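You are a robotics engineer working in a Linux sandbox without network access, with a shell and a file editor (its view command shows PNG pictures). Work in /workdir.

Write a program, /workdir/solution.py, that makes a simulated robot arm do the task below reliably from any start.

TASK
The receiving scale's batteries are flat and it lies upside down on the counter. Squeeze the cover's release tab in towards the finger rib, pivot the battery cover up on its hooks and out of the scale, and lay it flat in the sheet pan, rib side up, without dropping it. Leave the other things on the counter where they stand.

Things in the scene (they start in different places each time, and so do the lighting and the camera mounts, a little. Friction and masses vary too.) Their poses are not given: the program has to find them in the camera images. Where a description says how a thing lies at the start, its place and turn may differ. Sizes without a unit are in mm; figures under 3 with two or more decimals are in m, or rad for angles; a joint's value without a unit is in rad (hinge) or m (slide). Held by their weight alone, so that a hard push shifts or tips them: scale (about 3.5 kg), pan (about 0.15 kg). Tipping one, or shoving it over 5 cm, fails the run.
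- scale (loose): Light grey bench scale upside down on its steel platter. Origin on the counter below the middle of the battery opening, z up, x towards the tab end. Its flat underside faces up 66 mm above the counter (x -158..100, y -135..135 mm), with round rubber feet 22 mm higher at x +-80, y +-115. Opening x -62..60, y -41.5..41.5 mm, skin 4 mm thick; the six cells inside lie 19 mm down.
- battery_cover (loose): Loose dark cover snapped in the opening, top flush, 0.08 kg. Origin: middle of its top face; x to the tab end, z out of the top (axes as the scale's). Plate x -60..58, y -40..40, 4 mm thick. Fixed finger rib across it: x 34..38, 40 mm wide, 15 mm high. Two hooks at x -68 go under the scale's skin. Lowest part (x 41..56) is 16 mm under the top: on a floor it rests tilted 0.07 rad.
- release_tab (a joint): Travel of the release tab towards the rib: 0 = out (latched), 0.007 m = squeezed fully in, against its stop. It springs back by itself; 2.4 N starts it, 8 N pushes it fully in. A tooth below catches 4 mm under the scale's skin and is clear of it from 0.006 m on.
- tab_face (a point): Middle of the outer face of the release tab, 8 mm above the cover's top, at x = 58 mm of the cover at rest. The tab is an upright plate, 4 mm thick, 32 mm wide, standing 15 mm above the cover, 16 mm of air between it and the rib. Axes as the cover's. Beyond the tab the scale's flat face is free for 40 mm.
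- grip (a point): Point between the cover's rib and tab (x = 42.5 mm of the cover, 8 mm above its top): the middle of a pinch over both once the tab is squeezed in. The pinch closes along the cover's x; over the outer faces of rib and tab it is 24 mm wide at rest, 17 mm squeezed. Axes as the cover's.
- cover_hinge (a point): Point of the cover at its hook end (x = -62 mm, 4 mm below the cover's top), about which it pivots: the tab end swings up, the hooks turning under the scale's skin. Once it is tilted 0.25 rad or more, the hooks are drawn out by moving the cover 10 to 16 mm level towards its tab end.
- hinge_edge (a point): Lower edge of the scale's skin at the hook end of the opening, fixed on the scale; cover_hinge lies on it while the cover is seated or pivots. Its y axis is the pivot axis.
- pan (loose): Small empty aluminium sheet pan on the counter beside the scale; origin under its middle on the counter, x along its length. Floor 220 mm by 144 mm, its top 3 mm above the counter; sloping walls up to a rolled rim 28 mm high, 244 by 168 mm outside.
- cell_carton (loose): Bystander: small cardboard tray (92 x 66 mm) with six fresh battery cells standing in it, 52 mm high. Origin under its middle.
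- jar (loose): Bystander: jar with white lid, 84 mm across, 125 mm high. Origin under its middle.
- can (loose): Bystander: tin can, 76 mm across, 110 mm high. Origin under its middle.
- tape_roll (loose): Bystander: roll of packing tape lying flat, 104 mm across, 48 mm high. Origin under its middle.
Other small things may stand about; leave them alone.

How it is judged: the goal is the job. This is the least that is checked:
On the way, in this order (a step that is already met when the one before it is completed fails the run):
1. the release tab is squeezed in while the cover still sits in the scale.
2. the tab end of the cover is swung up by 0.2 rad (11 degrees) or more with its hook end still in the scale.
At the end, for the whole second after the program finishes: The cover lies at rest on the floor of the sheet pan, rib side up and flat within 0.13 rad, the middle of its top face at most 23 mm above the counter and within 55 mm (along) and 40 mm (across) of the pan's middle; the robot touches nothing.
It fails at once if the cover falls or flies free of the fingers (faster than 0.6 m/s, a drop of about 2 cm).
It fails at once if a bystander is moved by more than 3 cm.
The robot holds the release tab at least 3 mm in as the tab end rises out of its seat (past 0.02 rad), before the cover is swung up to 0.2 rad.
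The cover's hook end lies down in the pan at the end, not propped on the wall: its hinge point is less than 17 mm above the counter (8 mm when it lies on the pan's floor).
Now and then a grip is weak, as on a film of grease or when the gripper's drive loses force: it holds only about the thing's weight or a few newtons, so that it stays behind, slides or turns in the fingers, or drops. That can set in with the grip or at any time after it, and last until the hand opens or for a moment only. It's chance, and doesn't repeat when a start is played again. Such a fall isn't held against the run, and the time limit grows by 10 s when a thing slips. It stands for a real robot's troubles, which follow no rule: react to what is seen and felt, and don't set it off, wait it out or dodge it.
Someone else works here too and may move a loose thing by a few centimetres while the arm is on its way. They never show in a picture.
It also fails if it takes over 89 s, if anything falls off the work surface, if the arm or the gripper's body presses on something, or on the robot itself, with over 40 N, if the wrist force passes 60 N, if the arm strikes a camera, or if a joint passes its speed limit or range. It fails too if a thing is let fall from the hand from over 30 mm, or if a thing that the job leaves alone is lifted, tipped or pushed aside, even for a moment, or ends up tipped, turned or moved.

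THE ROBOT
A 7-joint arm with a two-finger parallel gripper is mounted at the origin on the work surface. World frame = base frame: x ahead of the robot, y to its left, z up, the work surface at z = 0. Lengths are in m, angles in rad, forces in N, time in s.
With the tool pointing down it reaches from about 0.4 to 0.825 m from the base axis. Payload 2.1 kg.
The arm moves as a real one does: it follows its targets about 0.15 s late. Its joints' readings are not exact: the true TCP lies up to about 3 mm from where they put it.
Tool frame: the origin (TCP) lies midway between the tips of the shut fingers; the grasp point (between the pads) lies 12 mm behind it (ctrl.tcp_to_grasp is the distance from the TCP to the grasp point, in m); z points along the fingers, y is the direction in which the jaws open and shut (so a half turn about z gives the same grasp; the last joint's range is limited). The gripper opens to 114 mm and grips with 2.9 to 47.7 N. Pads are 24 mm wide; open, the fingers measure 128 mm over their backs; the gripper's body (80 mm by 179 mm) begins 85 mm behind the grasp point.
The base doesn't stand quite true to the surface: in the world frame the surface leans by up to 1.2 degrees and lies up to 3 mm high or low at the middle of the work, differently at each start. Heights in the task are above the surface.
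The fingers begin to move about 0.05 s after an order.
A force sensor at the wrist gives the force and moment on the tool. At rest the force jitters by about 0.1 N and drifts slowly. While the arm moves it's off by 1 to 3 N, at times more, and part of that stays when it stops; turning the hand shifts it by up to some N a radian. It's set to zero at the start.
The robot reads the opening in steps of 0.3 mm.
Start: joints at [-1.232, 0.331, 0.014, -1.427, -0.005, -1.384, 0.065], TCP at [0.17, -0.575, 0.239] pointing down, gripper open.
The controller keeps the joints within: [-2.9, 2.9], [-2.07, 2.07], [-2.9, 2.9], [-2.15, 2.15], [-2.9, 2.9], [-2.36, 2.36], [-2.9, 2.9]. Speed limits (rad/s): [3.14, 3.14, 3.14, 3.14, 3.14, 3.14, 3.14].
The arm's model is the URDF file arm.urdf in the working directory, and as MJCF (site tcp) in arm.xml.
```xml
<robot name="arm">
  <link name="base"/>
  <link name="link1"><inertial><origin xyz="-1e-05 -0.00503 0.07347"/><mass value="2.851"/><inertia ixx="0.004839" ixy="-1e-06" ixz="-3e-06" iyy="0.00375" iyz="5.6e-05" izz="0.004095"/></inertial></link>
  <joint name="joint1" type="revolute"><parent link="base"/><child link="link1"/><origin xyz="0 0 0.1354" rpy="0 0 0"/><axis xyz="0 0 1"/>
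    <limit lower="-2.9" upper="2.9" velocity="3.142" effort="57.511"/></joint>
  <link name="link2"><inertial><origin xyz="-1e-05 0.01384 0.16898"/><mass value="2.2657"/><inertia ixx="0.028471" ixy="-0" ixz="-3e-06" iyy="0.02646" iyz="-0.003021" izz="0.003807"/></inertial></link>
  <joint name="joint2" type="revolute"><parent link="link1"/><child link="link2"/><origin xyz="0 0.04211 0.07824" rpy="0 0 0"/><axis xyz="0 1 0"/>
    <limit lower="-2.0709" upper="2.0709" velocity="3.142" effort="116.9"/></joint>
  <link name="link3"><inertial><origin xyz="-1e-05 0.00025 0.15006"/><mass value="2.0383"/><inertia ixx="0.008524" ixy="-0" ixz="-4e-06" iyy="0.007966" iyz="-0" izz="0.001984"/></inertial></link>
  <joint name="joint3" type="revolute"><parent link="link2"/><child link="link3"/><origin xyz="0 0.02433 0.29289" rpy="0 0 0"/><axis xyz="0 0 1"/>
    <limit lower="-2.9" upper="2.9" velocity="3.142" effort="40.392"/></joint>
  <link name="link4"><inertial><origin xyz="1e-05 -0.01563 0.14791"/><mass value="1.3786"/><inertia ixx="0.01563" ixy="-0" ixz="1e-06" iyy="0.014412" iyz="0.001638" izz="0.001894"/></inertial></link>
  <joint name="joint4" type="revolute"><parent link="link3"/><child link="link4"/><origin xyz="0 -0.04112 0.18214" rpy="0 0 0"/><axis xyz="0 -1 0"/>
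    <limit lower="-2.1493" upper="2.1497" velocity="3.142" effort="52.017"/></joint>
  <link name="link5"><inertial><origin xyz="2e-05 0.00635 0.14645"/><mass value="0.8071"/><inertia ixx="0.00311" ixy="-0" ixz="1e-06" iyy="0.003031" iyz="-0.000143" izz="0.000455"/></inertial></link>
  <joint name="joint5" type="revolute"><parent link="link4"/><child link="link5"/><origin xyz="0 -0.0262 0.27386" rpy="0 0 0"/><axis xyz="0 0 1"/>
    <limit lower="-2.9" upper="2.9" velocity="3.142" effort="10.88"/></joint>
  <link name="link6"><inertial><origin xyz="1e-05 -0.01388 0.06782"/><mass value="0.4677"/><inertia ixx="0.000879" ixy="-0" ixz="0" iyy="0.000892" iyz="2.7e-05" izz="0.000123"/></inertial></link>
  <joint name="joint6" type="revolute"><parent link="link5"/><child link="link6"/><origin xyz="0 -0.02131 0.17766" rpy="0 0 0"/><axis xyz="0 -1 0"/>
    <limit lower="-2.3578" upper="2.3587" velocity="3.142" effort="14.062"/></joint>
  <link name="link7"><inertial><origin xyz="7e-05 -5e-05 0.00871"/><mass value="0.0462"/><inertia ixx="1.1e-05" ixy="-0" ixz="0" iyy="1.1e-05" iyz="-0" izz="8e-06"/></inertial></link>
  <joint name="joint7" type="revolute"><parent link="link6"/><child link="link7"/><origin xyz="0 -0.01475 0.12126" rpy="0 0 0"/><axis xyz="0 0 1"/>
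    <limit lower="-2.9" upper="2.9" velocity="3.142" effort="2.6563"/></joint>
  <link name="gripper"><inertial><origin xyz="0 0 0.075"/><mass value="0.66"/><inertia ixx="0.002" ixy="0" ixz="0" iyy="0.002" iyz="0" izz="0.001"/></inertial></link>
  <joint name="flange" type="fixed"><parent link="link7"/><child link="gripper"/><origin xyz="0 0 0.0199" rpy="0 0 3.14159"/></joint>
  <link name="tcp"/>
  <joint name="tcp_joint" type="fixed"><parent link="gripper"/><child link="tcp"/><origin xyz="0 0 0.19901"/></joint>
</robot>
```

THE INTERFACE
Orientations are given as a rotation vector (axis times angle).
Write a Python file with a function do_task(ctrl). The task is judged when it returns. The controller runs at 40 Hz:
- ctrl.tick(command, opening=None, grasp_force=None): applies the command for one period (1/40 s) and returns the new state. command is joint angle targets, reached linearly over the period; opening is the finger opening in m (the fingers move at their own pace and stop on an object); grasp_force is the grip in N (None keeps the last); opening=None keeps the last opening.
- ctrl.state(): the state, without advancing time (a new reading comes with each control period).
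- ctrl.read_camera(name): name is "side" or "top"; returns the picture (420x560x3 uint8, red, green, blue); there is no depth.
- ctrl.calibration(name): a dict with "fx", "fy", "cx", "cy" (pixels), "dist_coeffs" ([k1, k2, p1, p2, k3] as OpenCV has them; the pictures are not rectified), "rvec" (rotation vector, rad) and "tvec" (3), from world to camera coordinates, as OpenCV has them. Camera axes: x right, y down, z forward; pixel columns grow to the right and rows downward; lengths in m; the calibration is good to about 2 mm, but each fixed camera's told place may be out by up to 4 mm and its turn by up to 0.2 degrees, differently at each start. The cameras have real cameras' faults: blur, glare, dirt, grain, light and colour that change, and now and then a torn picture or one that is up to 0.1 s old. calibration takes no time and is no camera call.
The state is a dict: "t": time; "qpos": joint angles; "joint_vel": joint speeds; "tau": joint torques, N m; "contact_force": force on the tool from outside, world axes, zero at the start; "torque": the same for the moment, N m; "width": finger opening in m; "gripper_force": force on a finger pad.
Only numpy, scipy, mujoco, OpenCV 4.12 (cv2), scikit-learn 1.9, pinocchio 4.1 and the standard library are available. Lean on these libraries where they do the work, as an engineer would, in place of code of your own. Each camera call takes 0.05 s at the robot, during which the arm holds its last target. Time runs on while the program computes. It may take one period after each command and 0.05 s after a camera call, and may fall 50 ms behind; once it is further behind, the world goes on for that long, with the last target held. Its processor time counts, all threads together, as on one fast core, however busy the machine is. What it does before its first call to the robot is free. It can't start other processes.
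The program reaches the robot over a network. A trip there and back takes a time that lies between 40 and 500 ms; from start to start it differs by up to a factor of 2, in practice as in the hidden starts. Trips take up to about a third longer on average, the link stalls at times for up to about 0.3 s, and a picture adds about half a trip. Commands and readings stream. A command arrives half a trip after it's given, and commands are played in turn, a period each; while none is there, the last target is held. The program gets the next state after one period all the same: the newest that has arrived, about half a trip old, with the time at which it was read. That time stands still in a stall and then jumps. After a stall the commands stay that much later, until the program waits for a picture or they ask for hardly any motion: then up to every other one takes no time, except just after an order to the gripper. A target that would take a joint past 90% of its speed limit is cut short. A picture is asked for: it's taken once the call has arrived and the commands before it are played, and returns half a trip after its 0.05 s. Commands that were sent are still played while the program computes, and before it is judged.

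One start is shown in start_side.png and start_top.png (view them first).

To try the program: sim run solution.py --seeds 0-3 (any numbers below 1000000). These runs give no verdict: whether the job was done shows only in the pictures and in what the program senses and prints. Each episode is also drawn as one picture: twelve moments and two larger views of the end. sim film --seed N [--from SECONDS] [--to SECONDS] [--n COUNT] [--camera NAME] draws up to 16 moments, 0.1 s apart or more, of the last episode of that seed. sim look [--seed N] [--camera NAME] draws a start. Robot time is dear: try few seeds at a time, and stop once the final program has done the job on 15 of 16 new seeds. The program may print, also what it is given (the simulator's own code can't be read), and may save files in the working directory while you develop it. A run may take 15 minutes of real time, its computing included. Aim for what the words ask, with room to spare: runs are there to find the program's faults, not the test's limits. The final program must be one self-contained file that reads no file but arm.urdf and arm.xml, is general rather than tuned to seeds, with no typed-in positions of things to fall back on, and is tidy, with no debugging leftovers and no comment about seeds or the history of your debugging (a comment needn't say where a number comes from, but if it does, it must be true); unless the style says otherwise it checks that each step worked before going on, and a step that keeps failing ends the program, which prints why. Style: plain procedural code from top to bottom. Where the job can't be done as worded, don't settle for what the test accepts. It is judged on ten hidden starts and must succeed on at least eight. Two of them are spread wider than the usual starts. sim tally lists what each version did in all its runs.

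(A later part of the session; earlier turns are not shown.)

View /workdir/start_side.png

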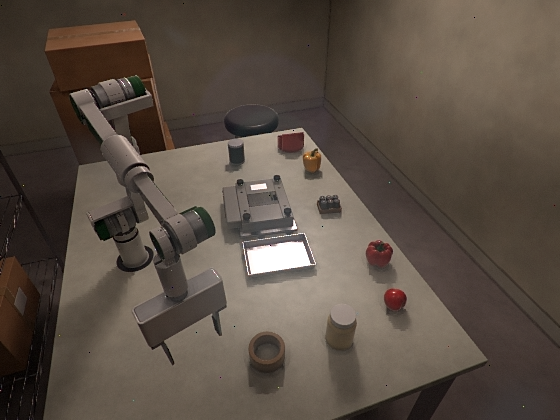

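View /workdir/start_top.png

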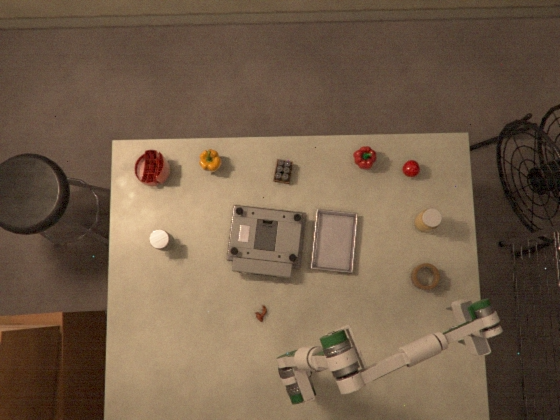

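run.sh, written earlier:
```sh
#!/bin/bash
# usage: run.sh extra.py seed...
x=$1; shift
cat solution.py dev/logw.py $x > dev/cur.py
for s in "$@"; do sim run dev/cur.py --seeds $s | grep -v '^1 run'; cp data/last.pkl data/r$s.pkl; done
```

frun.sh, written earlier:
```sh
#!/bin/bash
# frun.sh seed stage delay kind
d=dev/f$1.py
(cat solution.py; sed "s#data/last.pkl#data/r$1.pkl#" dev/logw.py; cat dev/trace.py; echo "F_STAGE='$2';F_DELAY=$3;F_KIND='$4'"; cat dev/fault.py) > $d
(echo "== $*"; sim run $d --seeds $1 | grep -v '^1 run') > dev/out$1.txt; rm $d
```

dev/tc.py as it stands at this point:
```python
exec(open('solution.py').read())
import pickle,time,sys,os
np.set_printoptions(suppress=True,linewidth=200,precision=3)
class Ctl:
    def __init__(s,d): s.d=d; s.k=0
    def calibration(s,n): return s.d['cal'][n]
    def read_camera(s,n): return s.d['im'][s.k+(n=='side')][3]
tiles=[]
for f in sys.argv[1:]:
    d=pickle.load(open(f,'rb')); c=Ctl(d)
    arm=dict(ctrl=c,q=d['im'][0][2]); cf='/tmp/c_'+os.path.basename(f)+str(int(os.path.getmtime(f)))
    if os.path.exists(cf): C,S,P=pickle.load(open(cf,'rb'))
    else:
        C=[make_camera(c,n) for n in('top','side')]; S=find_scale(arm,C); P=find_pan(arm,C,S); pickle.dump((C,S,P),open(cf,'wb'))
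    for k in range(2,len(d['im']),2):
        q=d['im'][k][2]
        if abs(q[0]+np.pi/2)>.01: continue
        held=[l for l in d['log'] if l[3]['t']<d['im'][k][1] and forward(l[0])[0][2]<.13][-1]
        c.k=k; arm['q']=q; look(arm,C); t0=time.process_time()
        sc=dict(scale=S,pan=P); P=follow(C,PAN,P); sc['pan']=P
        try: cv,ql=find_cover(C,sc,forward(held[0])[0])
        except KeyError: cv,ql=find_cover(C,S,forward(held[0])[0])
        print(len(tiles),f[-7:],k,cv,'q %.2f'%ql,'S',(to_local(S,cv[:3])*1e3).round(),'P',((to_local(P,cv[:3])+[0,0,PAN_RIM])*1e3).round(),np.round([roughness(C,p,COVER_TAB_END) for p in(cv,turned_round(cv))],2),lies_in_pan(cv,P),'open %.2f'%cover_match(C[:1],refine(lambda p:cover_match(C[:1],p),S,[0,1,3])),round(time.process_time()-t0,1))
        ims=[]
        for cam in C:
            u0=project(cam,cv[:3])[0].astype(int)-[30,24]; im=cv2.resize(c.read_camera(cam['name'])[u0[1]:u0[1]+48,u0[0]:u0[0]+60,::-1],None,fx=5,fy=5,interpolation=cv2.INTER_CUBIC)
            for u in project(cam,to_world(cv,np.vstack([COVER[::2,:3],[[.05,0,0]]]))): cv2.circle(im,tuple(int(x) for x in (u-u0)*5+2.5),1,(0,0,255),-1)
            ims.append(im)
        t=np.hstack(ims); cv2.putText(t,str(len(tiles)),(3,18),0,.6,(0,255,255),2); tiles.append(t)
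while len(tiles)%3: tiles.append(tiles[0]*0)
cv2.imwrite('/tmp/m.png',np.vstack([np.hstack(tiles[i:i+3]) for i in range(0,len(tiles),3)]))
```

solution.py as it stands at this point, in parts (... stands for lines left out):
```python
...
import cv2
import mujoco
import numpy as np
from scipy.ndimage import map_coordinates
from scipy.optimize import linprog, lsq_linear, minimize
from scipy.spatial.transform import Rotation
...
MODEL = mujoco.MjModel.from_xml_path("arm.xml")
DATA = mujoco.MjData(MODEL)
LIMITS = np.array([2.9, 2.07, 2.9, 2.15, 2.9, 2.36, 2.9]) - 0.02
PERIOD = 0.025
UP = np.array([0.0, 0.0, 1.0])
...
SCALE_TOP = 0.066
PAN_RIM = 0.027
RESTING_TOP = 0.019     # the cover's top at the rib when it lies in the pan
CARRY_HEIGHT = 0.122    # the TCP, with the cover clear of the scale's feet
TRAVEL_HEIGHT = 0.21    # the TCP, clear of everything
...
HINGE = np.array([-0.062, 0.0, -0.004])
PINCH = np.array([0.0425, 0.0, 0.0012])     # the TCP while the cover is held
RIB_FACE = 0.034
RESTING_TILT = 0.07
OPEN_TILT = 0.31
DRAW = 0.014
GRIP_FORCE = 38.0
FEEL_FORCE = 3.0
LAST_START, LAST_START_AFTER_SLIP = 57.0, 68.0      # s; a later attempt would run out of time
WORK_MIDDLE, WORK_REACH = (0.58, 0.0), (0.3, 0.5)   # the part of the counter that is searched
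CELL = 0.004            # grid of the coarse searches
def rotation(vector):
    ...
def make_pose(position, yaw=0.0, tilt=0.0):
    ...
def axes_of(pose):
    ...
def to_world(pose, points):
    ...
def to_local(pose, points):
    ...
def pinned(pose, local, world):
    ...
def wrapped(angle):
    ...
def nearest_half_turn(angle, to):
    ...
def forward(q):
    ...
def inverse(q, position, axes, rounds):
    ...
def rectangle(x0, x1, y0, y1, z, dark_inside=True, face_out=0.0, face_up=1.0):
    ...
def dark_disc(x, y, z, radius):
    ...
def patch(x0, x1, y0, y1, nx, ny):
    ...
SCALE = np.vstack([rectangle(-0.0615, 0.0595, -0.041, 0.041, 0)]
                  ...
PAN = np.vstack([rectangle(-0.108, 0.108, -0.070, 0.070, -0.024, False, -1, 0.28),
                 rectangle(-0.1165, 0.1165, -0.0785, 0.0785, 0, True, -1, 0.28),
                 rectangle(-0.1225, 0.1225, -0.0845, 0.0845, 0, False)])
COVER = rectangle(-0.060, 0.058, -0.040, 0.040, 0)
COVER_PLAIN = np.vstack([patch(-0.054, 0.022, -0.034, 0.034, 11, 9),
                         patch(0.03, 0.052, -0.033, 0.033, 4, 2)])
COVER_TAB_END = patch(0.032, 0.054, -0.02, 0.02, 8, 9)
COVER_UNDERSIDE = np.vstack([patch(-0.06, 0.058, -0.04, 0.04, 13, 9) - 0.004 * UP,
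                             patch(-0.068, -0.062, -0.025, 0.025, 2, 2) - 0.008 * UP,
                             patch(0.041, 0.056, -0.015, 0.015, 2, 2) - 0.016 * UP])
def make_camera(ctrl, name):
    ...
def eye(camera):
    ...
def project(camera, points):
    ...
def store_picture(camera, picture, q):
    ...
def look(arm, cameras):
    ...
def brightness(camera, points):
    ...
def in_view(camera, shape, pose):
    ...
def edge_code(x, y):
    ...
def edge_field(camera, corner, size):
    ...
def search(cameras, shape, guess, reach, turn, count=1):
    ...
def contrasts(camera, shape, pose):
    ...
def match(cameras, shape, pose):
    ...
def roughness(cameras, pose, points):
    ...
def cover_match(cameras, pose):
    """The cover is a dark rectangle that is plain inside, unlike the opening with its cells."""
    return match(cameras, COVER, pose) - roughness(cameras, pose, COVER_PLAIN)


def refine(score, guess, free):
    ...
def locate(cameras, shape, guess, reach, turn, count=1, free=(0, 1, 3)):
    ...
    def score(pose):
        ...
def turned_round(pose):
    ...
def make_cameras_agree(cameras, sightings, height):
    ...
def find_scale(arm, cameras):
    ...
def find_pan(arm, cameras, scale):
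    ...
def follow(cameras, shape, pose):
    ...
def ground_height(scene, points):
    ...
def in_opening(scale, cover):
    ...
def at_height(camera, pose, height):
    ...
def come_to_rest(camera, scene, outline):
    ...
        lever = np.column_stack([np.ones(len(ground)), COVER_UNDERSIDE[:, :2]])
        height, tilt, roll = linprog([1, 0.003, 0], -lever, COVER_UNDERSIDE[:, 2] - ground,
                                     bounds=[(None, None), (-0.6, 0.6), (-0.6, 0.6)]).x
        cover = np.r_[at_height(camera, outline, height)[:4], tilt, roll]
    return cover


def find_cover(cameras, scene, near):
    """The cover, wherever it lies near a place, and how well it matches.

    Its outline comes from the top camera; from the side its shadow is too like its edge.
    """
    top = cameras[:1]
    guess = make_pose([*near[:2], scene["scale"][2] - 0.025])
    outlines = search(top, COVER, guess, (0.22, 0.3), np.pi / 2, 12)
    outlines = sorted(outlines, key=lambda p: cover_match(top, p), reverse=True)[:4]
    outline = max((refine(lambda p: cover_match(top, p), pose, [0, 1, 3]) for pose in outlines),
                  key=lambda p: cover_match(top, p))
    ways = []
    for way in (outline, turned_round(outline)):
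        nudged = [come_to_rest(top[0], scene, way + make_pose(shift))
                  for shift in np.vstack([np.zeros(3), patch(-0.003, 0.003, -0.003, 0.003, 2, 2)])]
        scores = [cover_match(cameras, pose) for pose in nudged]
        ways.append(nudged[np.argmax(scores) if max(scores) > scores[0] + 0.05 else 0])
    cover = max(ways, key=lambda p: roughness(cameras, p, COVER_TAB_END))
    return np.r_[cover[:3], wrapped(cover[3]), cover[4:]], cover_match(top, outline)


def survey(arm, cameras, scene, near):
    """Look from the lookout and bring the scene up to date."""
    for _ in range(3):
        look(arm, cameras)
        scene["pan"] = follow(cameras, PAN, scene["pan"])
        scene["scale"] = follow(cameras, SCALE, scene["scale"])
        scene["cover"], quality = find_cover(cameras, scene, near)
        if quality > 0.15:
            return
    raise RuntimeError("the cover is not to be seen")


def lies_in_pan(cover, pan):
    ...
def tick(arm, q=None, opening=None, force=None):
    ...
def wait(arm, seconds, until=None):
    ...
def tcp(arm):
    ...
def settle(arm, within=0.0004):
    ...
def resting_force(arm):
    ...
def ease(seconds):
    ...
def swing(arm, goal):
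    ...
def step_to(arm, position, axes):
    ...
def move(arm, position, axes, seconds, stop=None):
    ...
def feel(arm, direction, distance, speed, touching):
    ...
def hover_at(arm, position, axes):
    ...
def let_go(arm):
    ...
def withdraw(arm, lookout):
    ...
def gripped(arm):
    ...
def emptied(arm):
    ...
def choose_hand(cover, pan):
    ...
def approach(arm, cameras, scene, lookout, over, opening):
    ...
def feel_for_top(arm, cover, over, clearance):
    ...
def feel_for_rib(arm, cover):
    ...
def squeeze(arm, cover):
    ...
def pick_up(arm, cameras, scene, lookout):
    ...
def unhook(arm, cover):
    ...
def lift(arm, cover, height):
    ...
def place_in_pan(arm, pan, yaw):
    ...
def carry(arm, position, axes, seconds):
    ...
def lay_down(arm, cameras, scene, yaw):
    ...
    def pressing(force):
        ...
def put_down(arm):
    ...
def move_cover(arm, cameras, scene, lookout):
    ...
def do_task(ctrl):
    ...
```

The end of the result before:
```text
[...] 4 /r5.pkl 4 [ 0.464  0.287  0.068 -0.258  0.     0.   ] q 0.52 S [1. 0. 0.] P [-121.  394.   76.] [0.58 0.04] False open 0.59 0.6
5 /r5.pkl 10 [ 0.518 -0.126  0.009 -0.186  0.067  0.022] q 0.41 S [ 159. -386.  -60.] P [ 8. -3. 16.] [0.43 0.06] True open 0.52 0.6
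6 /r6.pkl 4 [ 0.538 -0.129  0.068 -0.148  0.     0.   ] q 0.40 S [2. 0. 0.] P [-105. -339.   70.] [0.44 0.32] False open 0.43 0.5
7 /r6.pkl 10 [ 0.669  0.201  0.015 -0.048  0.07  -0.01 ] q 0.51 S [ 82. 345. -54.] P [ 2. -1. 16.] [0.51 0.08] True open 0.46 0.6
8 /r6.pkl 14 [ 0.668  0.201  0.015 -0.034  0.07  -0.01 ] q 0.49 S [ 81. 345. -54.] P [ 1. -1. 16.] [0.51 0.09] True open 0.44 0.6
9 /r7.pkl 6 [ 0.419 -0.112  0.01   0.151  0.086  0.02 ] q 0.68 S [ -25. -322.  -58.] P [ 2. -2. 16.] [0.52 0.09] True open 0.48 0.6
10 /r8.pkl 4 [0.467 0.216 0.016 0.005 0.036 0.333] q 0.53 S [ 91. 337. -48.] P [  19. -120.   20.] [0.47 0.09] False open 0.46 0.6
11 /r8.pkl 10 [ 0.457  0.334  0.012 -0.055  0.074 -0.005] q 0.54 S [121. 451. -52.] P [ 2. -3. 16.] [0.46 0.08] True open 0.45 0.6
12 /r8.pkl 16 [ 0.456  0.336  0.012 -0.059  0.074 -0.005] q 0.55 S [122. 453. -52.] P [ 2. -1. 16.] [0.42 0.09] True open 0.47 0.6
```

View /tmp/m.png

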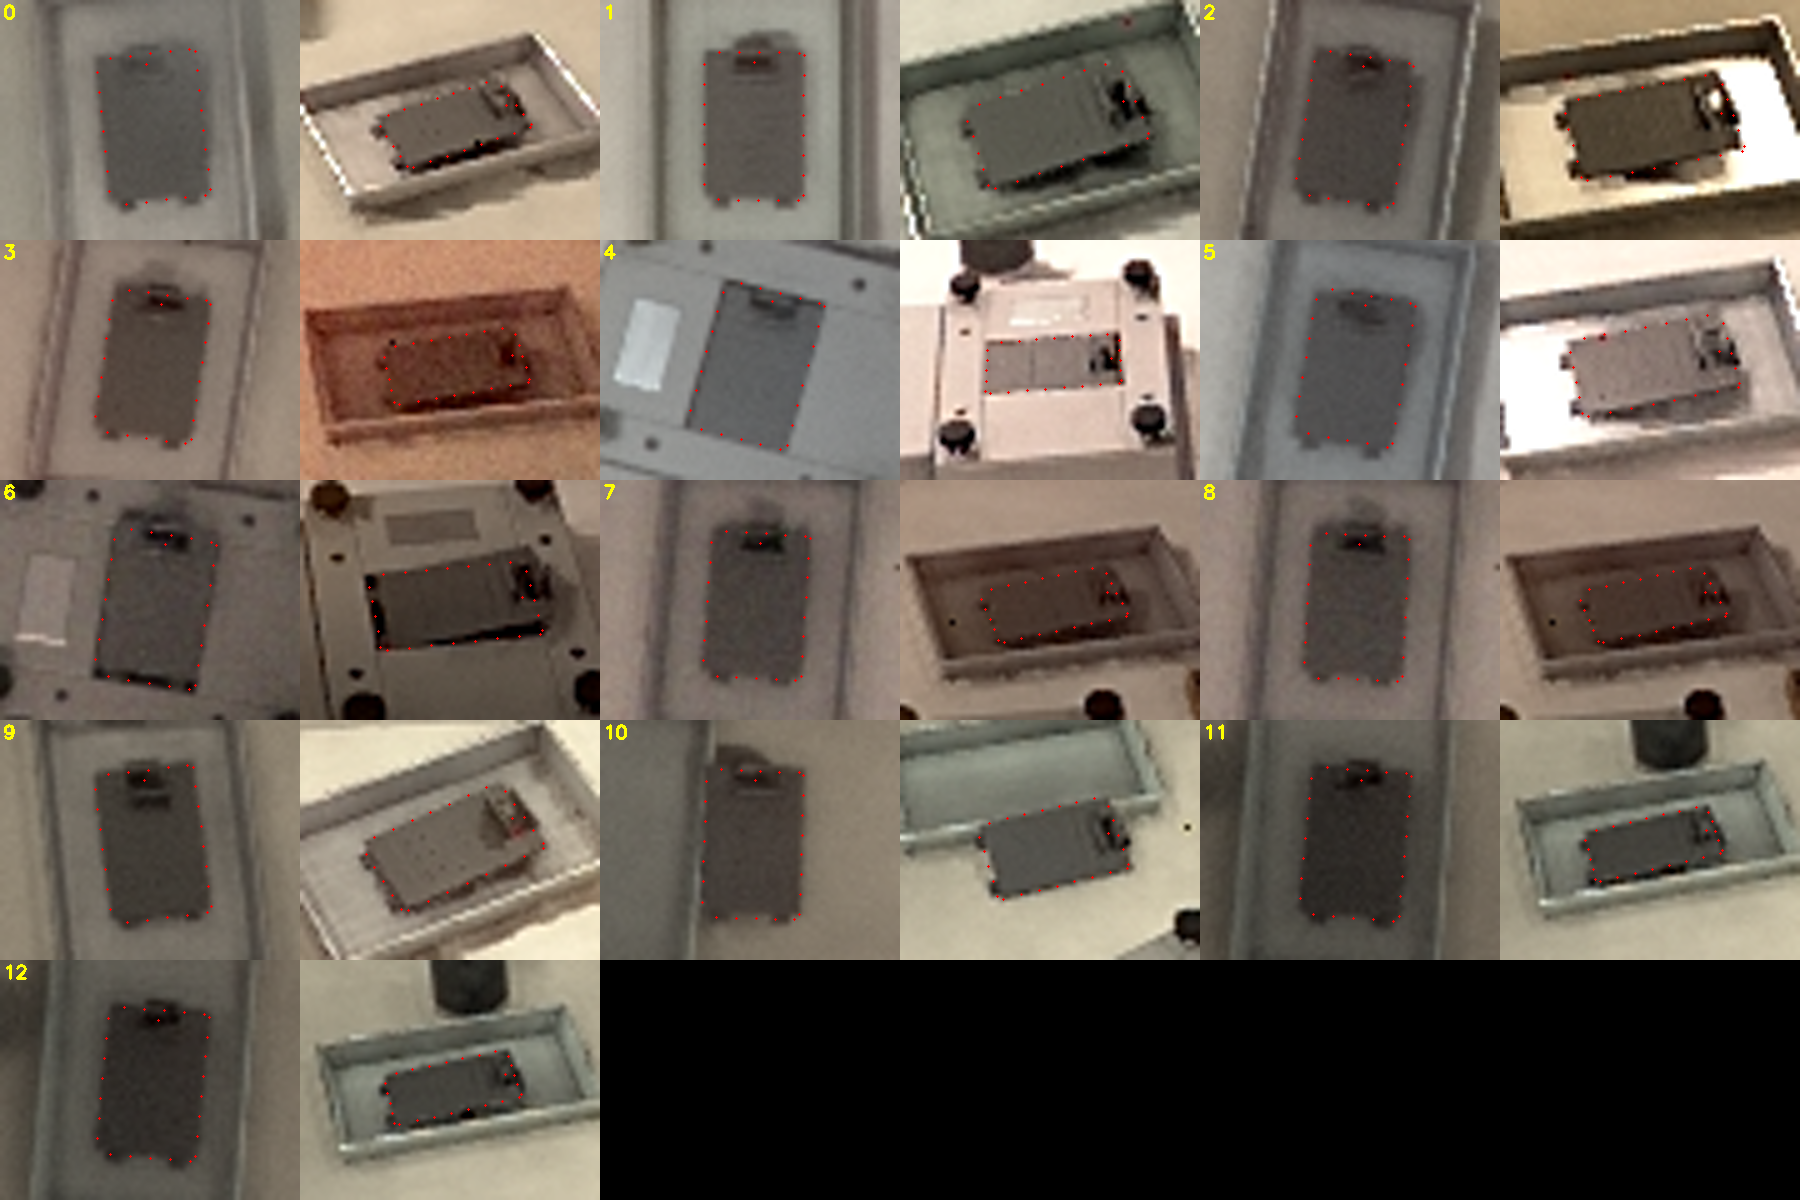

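```bash
cd /workdir; cat > dev/tr.py <<'E'
exec(open('dev/tc.py').read().split('tiles=[]')[0])
import glob
IN=patch(-.048,.02,-.03,.03,14,13)
def feat(C,p):
    o=[]
    for c in C:
        v=brightness(c,to_world(p,IN)); o+=[roughness([c],p,COVER_PLAIN),np.nanstd(v),np.nanmean(abs(v-np.nanmedian(v)))]
    return np.array(o)
for f in sorted(glob.glob('data/keep/*')):
    d=pickle.load(open(f,'rb')); c=Ctl(d); C,S,P=pickle.load(open('/tmp/c_'+os.path.basename(f)+str(int(os.path.getmtime(f))),'rb'))
    for k in range(0,len(d['im']),2):
        q=d['im'][k][2]
        if abs(q[0]+np.pi/2)>.01: continue
        c.k=k; look(dict(ctrl=c,q=q),C); print(f[-6:],k,feat(C,S),feat(C,make_pose(P[:3]-.011*UP,P[3],.07)))
E
python dev/tr.py
```

```text
r0.pkl 0 [0.06  0.016 0.013 0.088 0.019 0.015] [0.13  0.036 0.028 0.193 0.053 0.039]
r0.pkl 6 [0.598 0.191 0.159 0.823 0.719 0.592] [0.163 0.021 0.016 0.124 0.018 0.013]
r1.pkl 0 [0.061 0.014 0.012 0.135 0.032 0.027] [0.045 0.011 0.009 0.097 0.025 0.02 ]
r1.pkl 6 [0.575 0.185 0.156 0.8   0.771 0.618] [0.059 0.02  0.016 0.065 0.018 0.013]
r3.pkl 0 [0.082 0.02  0.015 0.12  0.032 0.023] [0.082 0.025 0.02  0.088 0.023 0.018]
r3.pkl 8 [0.511 0.188 0.157 0.887 0.753 0.679] [0.288 0.099 0.056 0.434 0.334 0.183]
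r4.pkl 0 [0.073 0.02  0.016 0.178 0.06  0.047] [0.061 0.016 0.013 0.158 0.049 0.039]
r4.pkl 6 [0.505 0.17  0.144 0.843 0.603 0.488] [0.091 0.016 0.012 0.151 0.044 0.036]
r5.pkl 0 [0.066 0.017 0.013 0.099 0.022 0.016] [0.089 0.026 0.022 0.235 0.055 0.048]
r5.pkl 4 [0.076 0.019 0.015 0.116 0.026 0.021] [0.09  0.026 0.021 0.237 0.056 0.048]
r5.pkl 10 [0.471 0.17  0.141 0.849 0.911 0.781] [0.071 0.014 0.011 0.209 0.042 0.035]
r6.pkl 0 [0.1   0.029 0.024 0.138 0.032 0.025] [0.066 0.019 0.015 0.171 0.049 0.039]
r6.pkl 4 [0.181 0.035 0.027 0.313 0.09  0.048] [0.047 0.014 0.012 0.16  0.046 0.037]
r6.pkl 10 [0.533 0.171 0.142 0.837 0.644 0.532] [0.098 0.024 0.019 0.092 0.018 0.013]
r6.pkl 14 [0.559 0.19  0.155 0.829 0.644 0.534] [0.109 0.027 0.023 0.093 0.019 0.014]
r7.pkl 0 [0.071 0.027 0.016 0.097 0.023 0.018] [0.083 0.023 0.02  0.095 0.029 0.024]
r7.pkl 6 [0.553 0.197 0.159 0.835 0.476 0.42 ] [0.094 0.017 0.014 0.121 0.021 0.016]
r8.pkl 0 [0.057 0.015 0.012 0.111 0.031 0.023] [0.123 0.031 0.026 0.266 0.073 0.063]
r8.pkl 4 [0.563 0.192 0.155 0.742 0.732 0.504] [0.06  0.016 0.012 0.226 0.062 0.052]
r8.pkl 10 [0.579 0.196 0.156 0.745 0.732 0.504] [0.261 0.083 0.051 0.19  0.123 0.05 ]
r8.pkl 16 [0.565 0.196 0.159 0.745 0.732 0.505] [0.309 0.11  0.067 0.195 0.171 0.066]
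```

```bash
cd /workdir; python - <<'E'
s=open('solution.py').read()
def rep(a,b):
    global s
    assert s.count(a)==1,a
    s=s.replace(a,b)
def repf(start,end,b):
    global s
    i=s.index(start); j=s.index(end,i); s=s[:i]+b+s[j:]
repf("def find_cover(","def survey(",'''def lay_outline(cameras, scene, outline):
    """The cover's whole pose from its outline in the top camera."""
    ways = []
    for way in (outline, turned_round(outline)):
        # Beside a rim or a foot a few millimetres decide how it lies; the side camera tells.
        nudged = [come_to_rest(cameras[0], scene, way + make_pose(shift))
                  for shift in np.vstack([np.zeros(3), patch(-0.003, 0.003, -0.003, 0.003, 2, 2)])]
        if in_opening(scene["scale"], nudged[0]):
            return nudged[0]
        scores = [cover_match(cameras, pose) for pose in nudged]
        ways.append(nudged[np.argmax(scores) if max(scores) > scores[0] + 0.08 else 0])
    cover = max(ways, key=lambda p: roughness(cameras, p, COVER_TAB_END))
    return np.r_[cover[:3], wrapped(cover[3]), cover[4:]]


def find_cover(cameras, scene, near):
    """The cover, wherever it lies near a place, and how well it matches.

    Its outline comes from the top camera; from the side its shadow is too like its edge.
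    """
    def score(pose):
        return cover_match(cameras[:1], pose)
    guess = make_pose([*near[:2], scene["scale"][2] - 0.025])
    outlines = search(cameras[:1], COVER, guess, (0.2, 0.28), np.pi / 2, 40)
    outlines = sorted(outlines, key=score, reverse=True)[:5]
    outline = max((refine(score, pose, [0, 1, 3]) for pose in outlines), key=score)
    return lay_outline(cameras, scene, outline), score(outline)


''')
rep("match(cameras, COVER, pose) - roughness(cameras, pose, COVER_PLAIN)","match(cameras, COVER, pose) - 2 * roughness(cameras, pose, COVER_PLAIN)")
rep("quality > 0.15","quality > 0.1")
open('solution.py','w').write(s)
s=open('dev/tc.py').read()
s=s.replace("find_cover(C,sc,forward(held[0])[0])","find_cover(C,sc,.55*forward(held[0])[0]+.45*S[:3])")
open('dev/tc.py','w').write(s)
E
python dev/tc.py data/keep/*.pkl
(dev/frun.sh 9 unhook 1.9 drop & dev/frun.sh 10 lift 0.9 drop & dev/frun.sh 11 lay_down 0.6 drop & dev/frun.sh 12 lift 0.7 weak & wait); cat dev/out{9,10,11,12}.txt;  cp data/r{9,10,11,12}.pkl data/keep; python dev/tc.py data/keep/r{9,10,11,12}.pkl
```

View /tmp/m.png

```text
0 /r0.pkl 6 [0.578 0.215 0.02  0.109 0.075 0.011] q 0.31 S [-249.  440.  -44.] P [ 4. -7. 16.] [0.32 0.06] True open 0.01 0.7
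1 /r1.pkl 6 [ 0.411 -0.171  0.012 -0.027  0.073  0.   ] q 0.53 S [-352. -283.  -50.] P [-1.  0. 16.] [0.61 0.07] True open 0.03 0.7
2 /r3.pkl 8 [ 0.529 -0.178  0.014 -0.134  0.074 -0.001] q 0.40 S [  76. -432.  -50.] P [ 4.  1. 16.] [0.54 0.07] True open -0.00 0.7
3 /r4.pkl 6 [ 0.598  0.136  0.015 -0.13   0.074 -0.004] q 0.50 S [-173.  393.  -52.] P [ 3. -2. 16.] [0.55 0.09] True open 0.01 0.7
4 /r5.pkl 4 [ 0.464  0.287  0.068 -0.258  0.     0.   ] q 0.44 S [1. 0. 0.] P [-121.  394.   76.] [0.58 0.04] False open 0.51 0.6
5 /r5.pkl 10 [ 0.518 -0.126  0.009 -0.184  0.067  0.022] q 0.35 S [ 159. -386.  -60.] P [ 8. -3. 16.] [0.43 0.06] True open 0.10 0.7
6 /r6.pkl 4 [ 0.544 -0.13   0.068 -0.148  0.     0.   ] q 0.25 S [7. 0. 0.] P [ -99. -340.   70.] [0.63 0.12] False open 0.27 0.7
7 /r6.pkl 10 [ 0.669  0.201  0.015 -0.049  0.07  -0.01 ] q 0.42 S [ 82. 345. -54.] P [ 2. -1. 16.] [0.51 0.08] True open -0.05 0.7
8 /r6.pkl 14 [ 0.668  0.201  0.015 -0.025  0.07  -0.01 ] q 0.39 S [ 81. 345. -54.] P [ 1. -1. 16.] [0.52 0.09] True open -0.10 0.6
9 /r7.pkl 6 [ 0.419 -0.112  0.01   0.147  0.086  0.021] q 0.60 S [ -24. -322.  -58.] P [ 2. -2. 16.] [0.52 0.09] True open -0.01 0.6
10 /r8.pkl 4 [0.467 0.216 0.016 0.004 0.036 0.333] q 0.44 S [ 91. 337. -48.] P [  19. -120.   20.] [0.46 0.09] False open -0.04 0.6
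11 /r8.pkl 10 [ 0.458  0.335  0.012 -0.063  0.074 -0.005] q 0.42 S [123. 451. -52.] P [ 4. -2. 16.] [0.47 0.07] True open -0.08 0.7
12 /r8.pkl 16 [ 0.457  0.337  0.012 -0.055  0.074 -0.005] q 0.42 S [122. 454. -52.] P [ 2. -0. 16.] [0.41 0.09] True open -0.04 0.6
== 9 unhook 1.9 drop
seed 9: ran (75.99 s, 2.75 s of it while the program computed)
  peaks (forces smoothed over 0.04 s; joint_speed as a share of its limit): {'wrist_N': 25.18, 'joint_speed': 0.46}
  printed:
      find_scale 0.9 [0.616 0.192 0.066 0.341]
      find_pan 0.9 [ 0.473 -0.13   0.027  0.165]
      feel_for_top 10.8 [55. -0. -2.]
      feel_for_rib 13.4 ('corr mm', array([3.4, 0. , 0. ]))
      squeeze 15.9 (array([-0.4, -0. , -0.3]), 0.016499999999999997)
      FAULT drop 17.7667
    18.6 s: the grip gave way at the scale
      survey 22.8 (np.True_, 'cover', array([0.626, 0.194, 0.064, 0.322, 0.   , 0.   ]), 'in pan', array([0.201, 0.294, 0.066]), np.float32(0.45))
      feel_for_top 31.9 [55.   0.   5.1]
      feel_for_rib 34.4 ('corr mm', array([ 5.2, -0. , -0. ]))
      squeeze 36.9 (array([ 1.6, -0.2, -1.2]), 0.016499999999999997)
    39.3 s: the cover jammed
      survey 48.2 (np.True_, 'cover', array([0.633, 0.196, 0.064, 0.33 , 0.   , 0.   ]), 'in pan', array([0.208, 0.294, 0.066]), np.float32(0.44))
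      feel_for_top 57.3 [55.  0.  5.]
      feel_for_rib 59.8 ('corr mm', array([ 5.1,  0. , -0. ]))
      squeeze 62.2 (array([ 1.6,  0. , -1.2]), 0.016499999999999997)
    64.7 s: the cover jammed
      survey 73.4 (np.True_, 'cover', array([0.637, 0.197, 0.064, 0.33 , 0.   , 0.   ]), 'in pan', array([0.212, 0.295, 0.066]), np.float32(0.44))
    Stopped: the cover is not in the pan, and there is no time for another attempt.
seed 9 drawn, picture: /workdir/pics/film_34_9.png
== 10 lift 0.9 drop
seed 10: ran (52.68 s, 2.18 s of it while the program computed)
  peaks (forces smoothed over 0.04 s; joint_speed as a share of its limit): {'wrist_N': 10.53, 'joint_speed': 0.45}
  printed:
      find_scale 0.8 [ 0.512 -0.333  0.067 -0.426]
      find_pan 0.8 [0.463 0.167 0.033 0.13 ]
      feel_for_top 9.6 [55.  -0.1 -0.6]
      feel_for_rib 12.0 ('corr mm', array([6.4, 0. , 0. ]))
      squeeze 14.1 (array([-0.3,  0.1, -0.3]), 0.016499999999999997)
      unhook 17.9 
      FAULT drop 18.8167
    19.0 s: the grip gave way in the lift
      survey 24.9 (np.True_, 'cover', array([ 0.531, -0.342,  0.067, -0.426,  0.   ,  0.   ]), 'in pan', array([-0.003, -0.51 ,  0.061]), np.float32(0.23))
      feel_for_top 32.3 [55.  -0.1 11.5]
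      feel_for_rib 34.5 ('corr mm', array([ 9.3, -0. ,  0. ]))
      squeeze 36.2 (array([-0.2,  0.1, -0.1]), 0.016499999999999997)
      lay_down 46.3 (array([0.469, 0.164, 0.032, 0.13 ]), np.float64(0.0203))
      survey 50.4 (np.False_, 'cover', array([0.472, 0.159, 0.021, 0.139, 0.074, 0.01 ]), 'in pan', array([ 0.003, -0.005,  0.016]), np.float32(0.19))
    Done: the cover lies in the pan.
seed 10 drawn, picture: /workdir/pics/film_33_10.png
== 11 lay_down 0.6 drop
seed 11: ran (72.04 s, 3.17 s of it while the program computed)
  peaks (forces smoothed over 0.04 s; joint_speed as a share of its limit): {'wrist_N': 5.83, 'joint_speed': 0.45}
  printed:
      find_scale 0.8 [ 0.463 -0.31   0.067 -0.564]
      find_pan 0.8 [ 0.405  0.357  0.024 -0.147]
      feel_for_top 9.6 [55.  -0.1 -0.1]
      feel_for_rib 12.0 ('corr mm', array([5.7, 0. , 0. ]))
      squeeze 13.6 (array([-1.3,  0.1, -0.2]), 0.016499999999999997)
      unhook 17.4 
      FAULT drop 19.4667
    20.2 s: the cover slipped out of the fingers
      survey 24.1 (np.True_, 'cover', array([ 0.468, -0.312,  0.066, -0.564,  0.   ,  0.   ]), 'in pan', array([ 0.154, -0.65 ,  0.069]), np.float32(-0.13))
      feel_for_top 33.0 [55.  -0.1  0. ]
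    35.5 s: the rib is not where it was seen
      survey 39.3 (np.True_, 'cover', array([ 0.468, -0.312,  0.066, -0.564,  0.   ,  0.   ]), 'in pan', array([ 0.154, -0.651,  0.069]), np.float32(-0.21))
      feel_for_top 48.3 [55. -0.  0.]
    50.7 s: the rib is not where it was seen
      survey 54.5 (np.True_, 'cover', array([ 0.467, -0.312,  0.066, -0.564,  0.   ,  0.   ]), 'in pan', array([ 0.154, -0.65 ,  0.069]), np.float32(-0.16))
      feel_for_top 63.4 [55.  0.  0.]
    65.9 s: the rib is not where it was seen
      survey 69.7 (np.True_, 'cover', array([ 0.468, -0.312,  0.066, -0.564,  0.   ,  0.   ]), 'in pan', array([ 0.154, -0.651,  0.069]), np.float32(-0.16))
    Stopped: the cover is not in the pan, and there is no time for another attempt.
seed 11 drawn, picture: /workdir/pics/film_32_11.png
== 12 lift 0.7 weak
seed 12: ran (64.02 s, 2.48 s of it while the program computed)
  peaks (forces smoothed over 0.04 s; joint_speed as a share of its limit): {'wrist_N': 14.09, 'joint_speed': 0.44}
  printed:
      find_scale 0.9 [ 0.567  0.09   0.066 -0.379]
      find_pan 0.9 [ 0.408 -0.157  0.025 -0.15 ]
      feel_for_top 10.3 [55.   0.   2.8]
      feel_for_rib 13.0 ('corr mm', array([7.6, 0. , 0. ]))
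      squeeze 14.8 (array([-0.6, -0.1, -0.1]), 0.016499999999999997)
      unhook 18.6 
      FAULT weak 19.2667
    19.5 s: the grip gave way in the lift
      survey 29.6 (np.True_, 'cover', array([ 0.581,  0.085,  0.069, -0.379,  0.   ,  0.   ]), 'in pan', array([0.128, 0.266, 0.068]), np.float32(0.33))
      feel_for_top 38.2 [55.  -0.   9.6]
      feel_for_rib 40.8 ('corr mm', array([ 9.3, -0. , -0. ]))
      squeeze 43.3 (array([-0.1,  0.2, -0. ]), 0.0168)
      unhook 47.1 
      lay_down 57.0 (array([ 0.415, -0.16 ,  0.027, -0.15 ]), np.float64(0.0218))
      survey 61.3 (np.False_, 'cover', array([ 0.419, -0.158,  0.016, -0.132,  0.077,  0.007]), 'in pan', array([0.005, 0.003, 0.016]), np.float32(0.57))
    Done: the cover lies in the pan.
seed 12 drawn, picture: /workdir/pics/film_35_12.png
0 /r9.pkl 4 [0.623 0.194 0.066 0.341 0.    0.   ] q 0.47 S [ 7. -0.  0.] P [201. 295.  66.] [0.52 0.07] False open 0.53 0.4
1 /r9.pkl 8 [0.629 0.196 0.066 0.341 0.    0.   ] q 0.45 S [14.  0.  0.] P [208. 296.  66.] [0.52 0.05] False open 0.51 0.5
2 /r9.pkl 12 [0.633 0.198 0.066 0.341 0.    0.   ] q 0.46 S [18. -0.  0.] P [212. 296.  66.] [0.54 0.04] False open 0.52 0.5
3 r10.pkl 4 [ 0.526 -0.339  0.067 -0.426  0.     0.   ] q 0.36 S [15. -0.  0.] P [  -3. -510.   61.] [0.65 0.07] False open 0.24 0.5
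4 r10.pkl 10 [0.467 0.162 0.022 0.136 0.074 0.01 ] q 0.41 S [-246.  432.  -45.] P [ 3. -5. 16.] [0.47 0.06] True open 0.02 0.5
5 r11.pkl 4 [ 0.463 -0.309  0.067 -0.564  0.     0.   ] q 0.22 S [-1.  0.  0.] P [ 154. -650.   69.] [0.61 0.56] False open 0.24 0.6
6 r11.pkl 8 [ 0.463 -0.309  0.067 -0.564  0.     0.   ] q 0.15 S [-1.  0.  0.] P [ 154. -651.   69.] [0.61 0.58] False open 0.16 0.5
7 r11.pkl 12 [ 0.462 -0.309  0.067 -0.564  0.     0.   ] q 0.21 S [-1.  0.  0.] P [ 154. -650.   69.] [0.62 0.56] False open 0.24 0.5
8 r11.pkl 16 [ 0.463 -0.309  0.067 -0.564  0.     0.   ] q 0.17 S [-1.  0.  0.] P [ 154. -651.   69.] [0.6  0.55] False open 0.19 0.5
9 r12.pkl 4 [ 0.574  0.087  0.066 -0.379  0.     0.   ] q 0.39 S [ 7. -0.  0.] P [128. 266.  68.] [0.58 0.06] False open 0.43 0.7
10 r12.pkl 10 [ 0.412 -0.155  0.014 -0.13   0.077  0.007] q 0.58 S [ -53. -285.  -52.] P [ 4.  3. 16.] [0.49 0.07] True open -0.09 0.7
```

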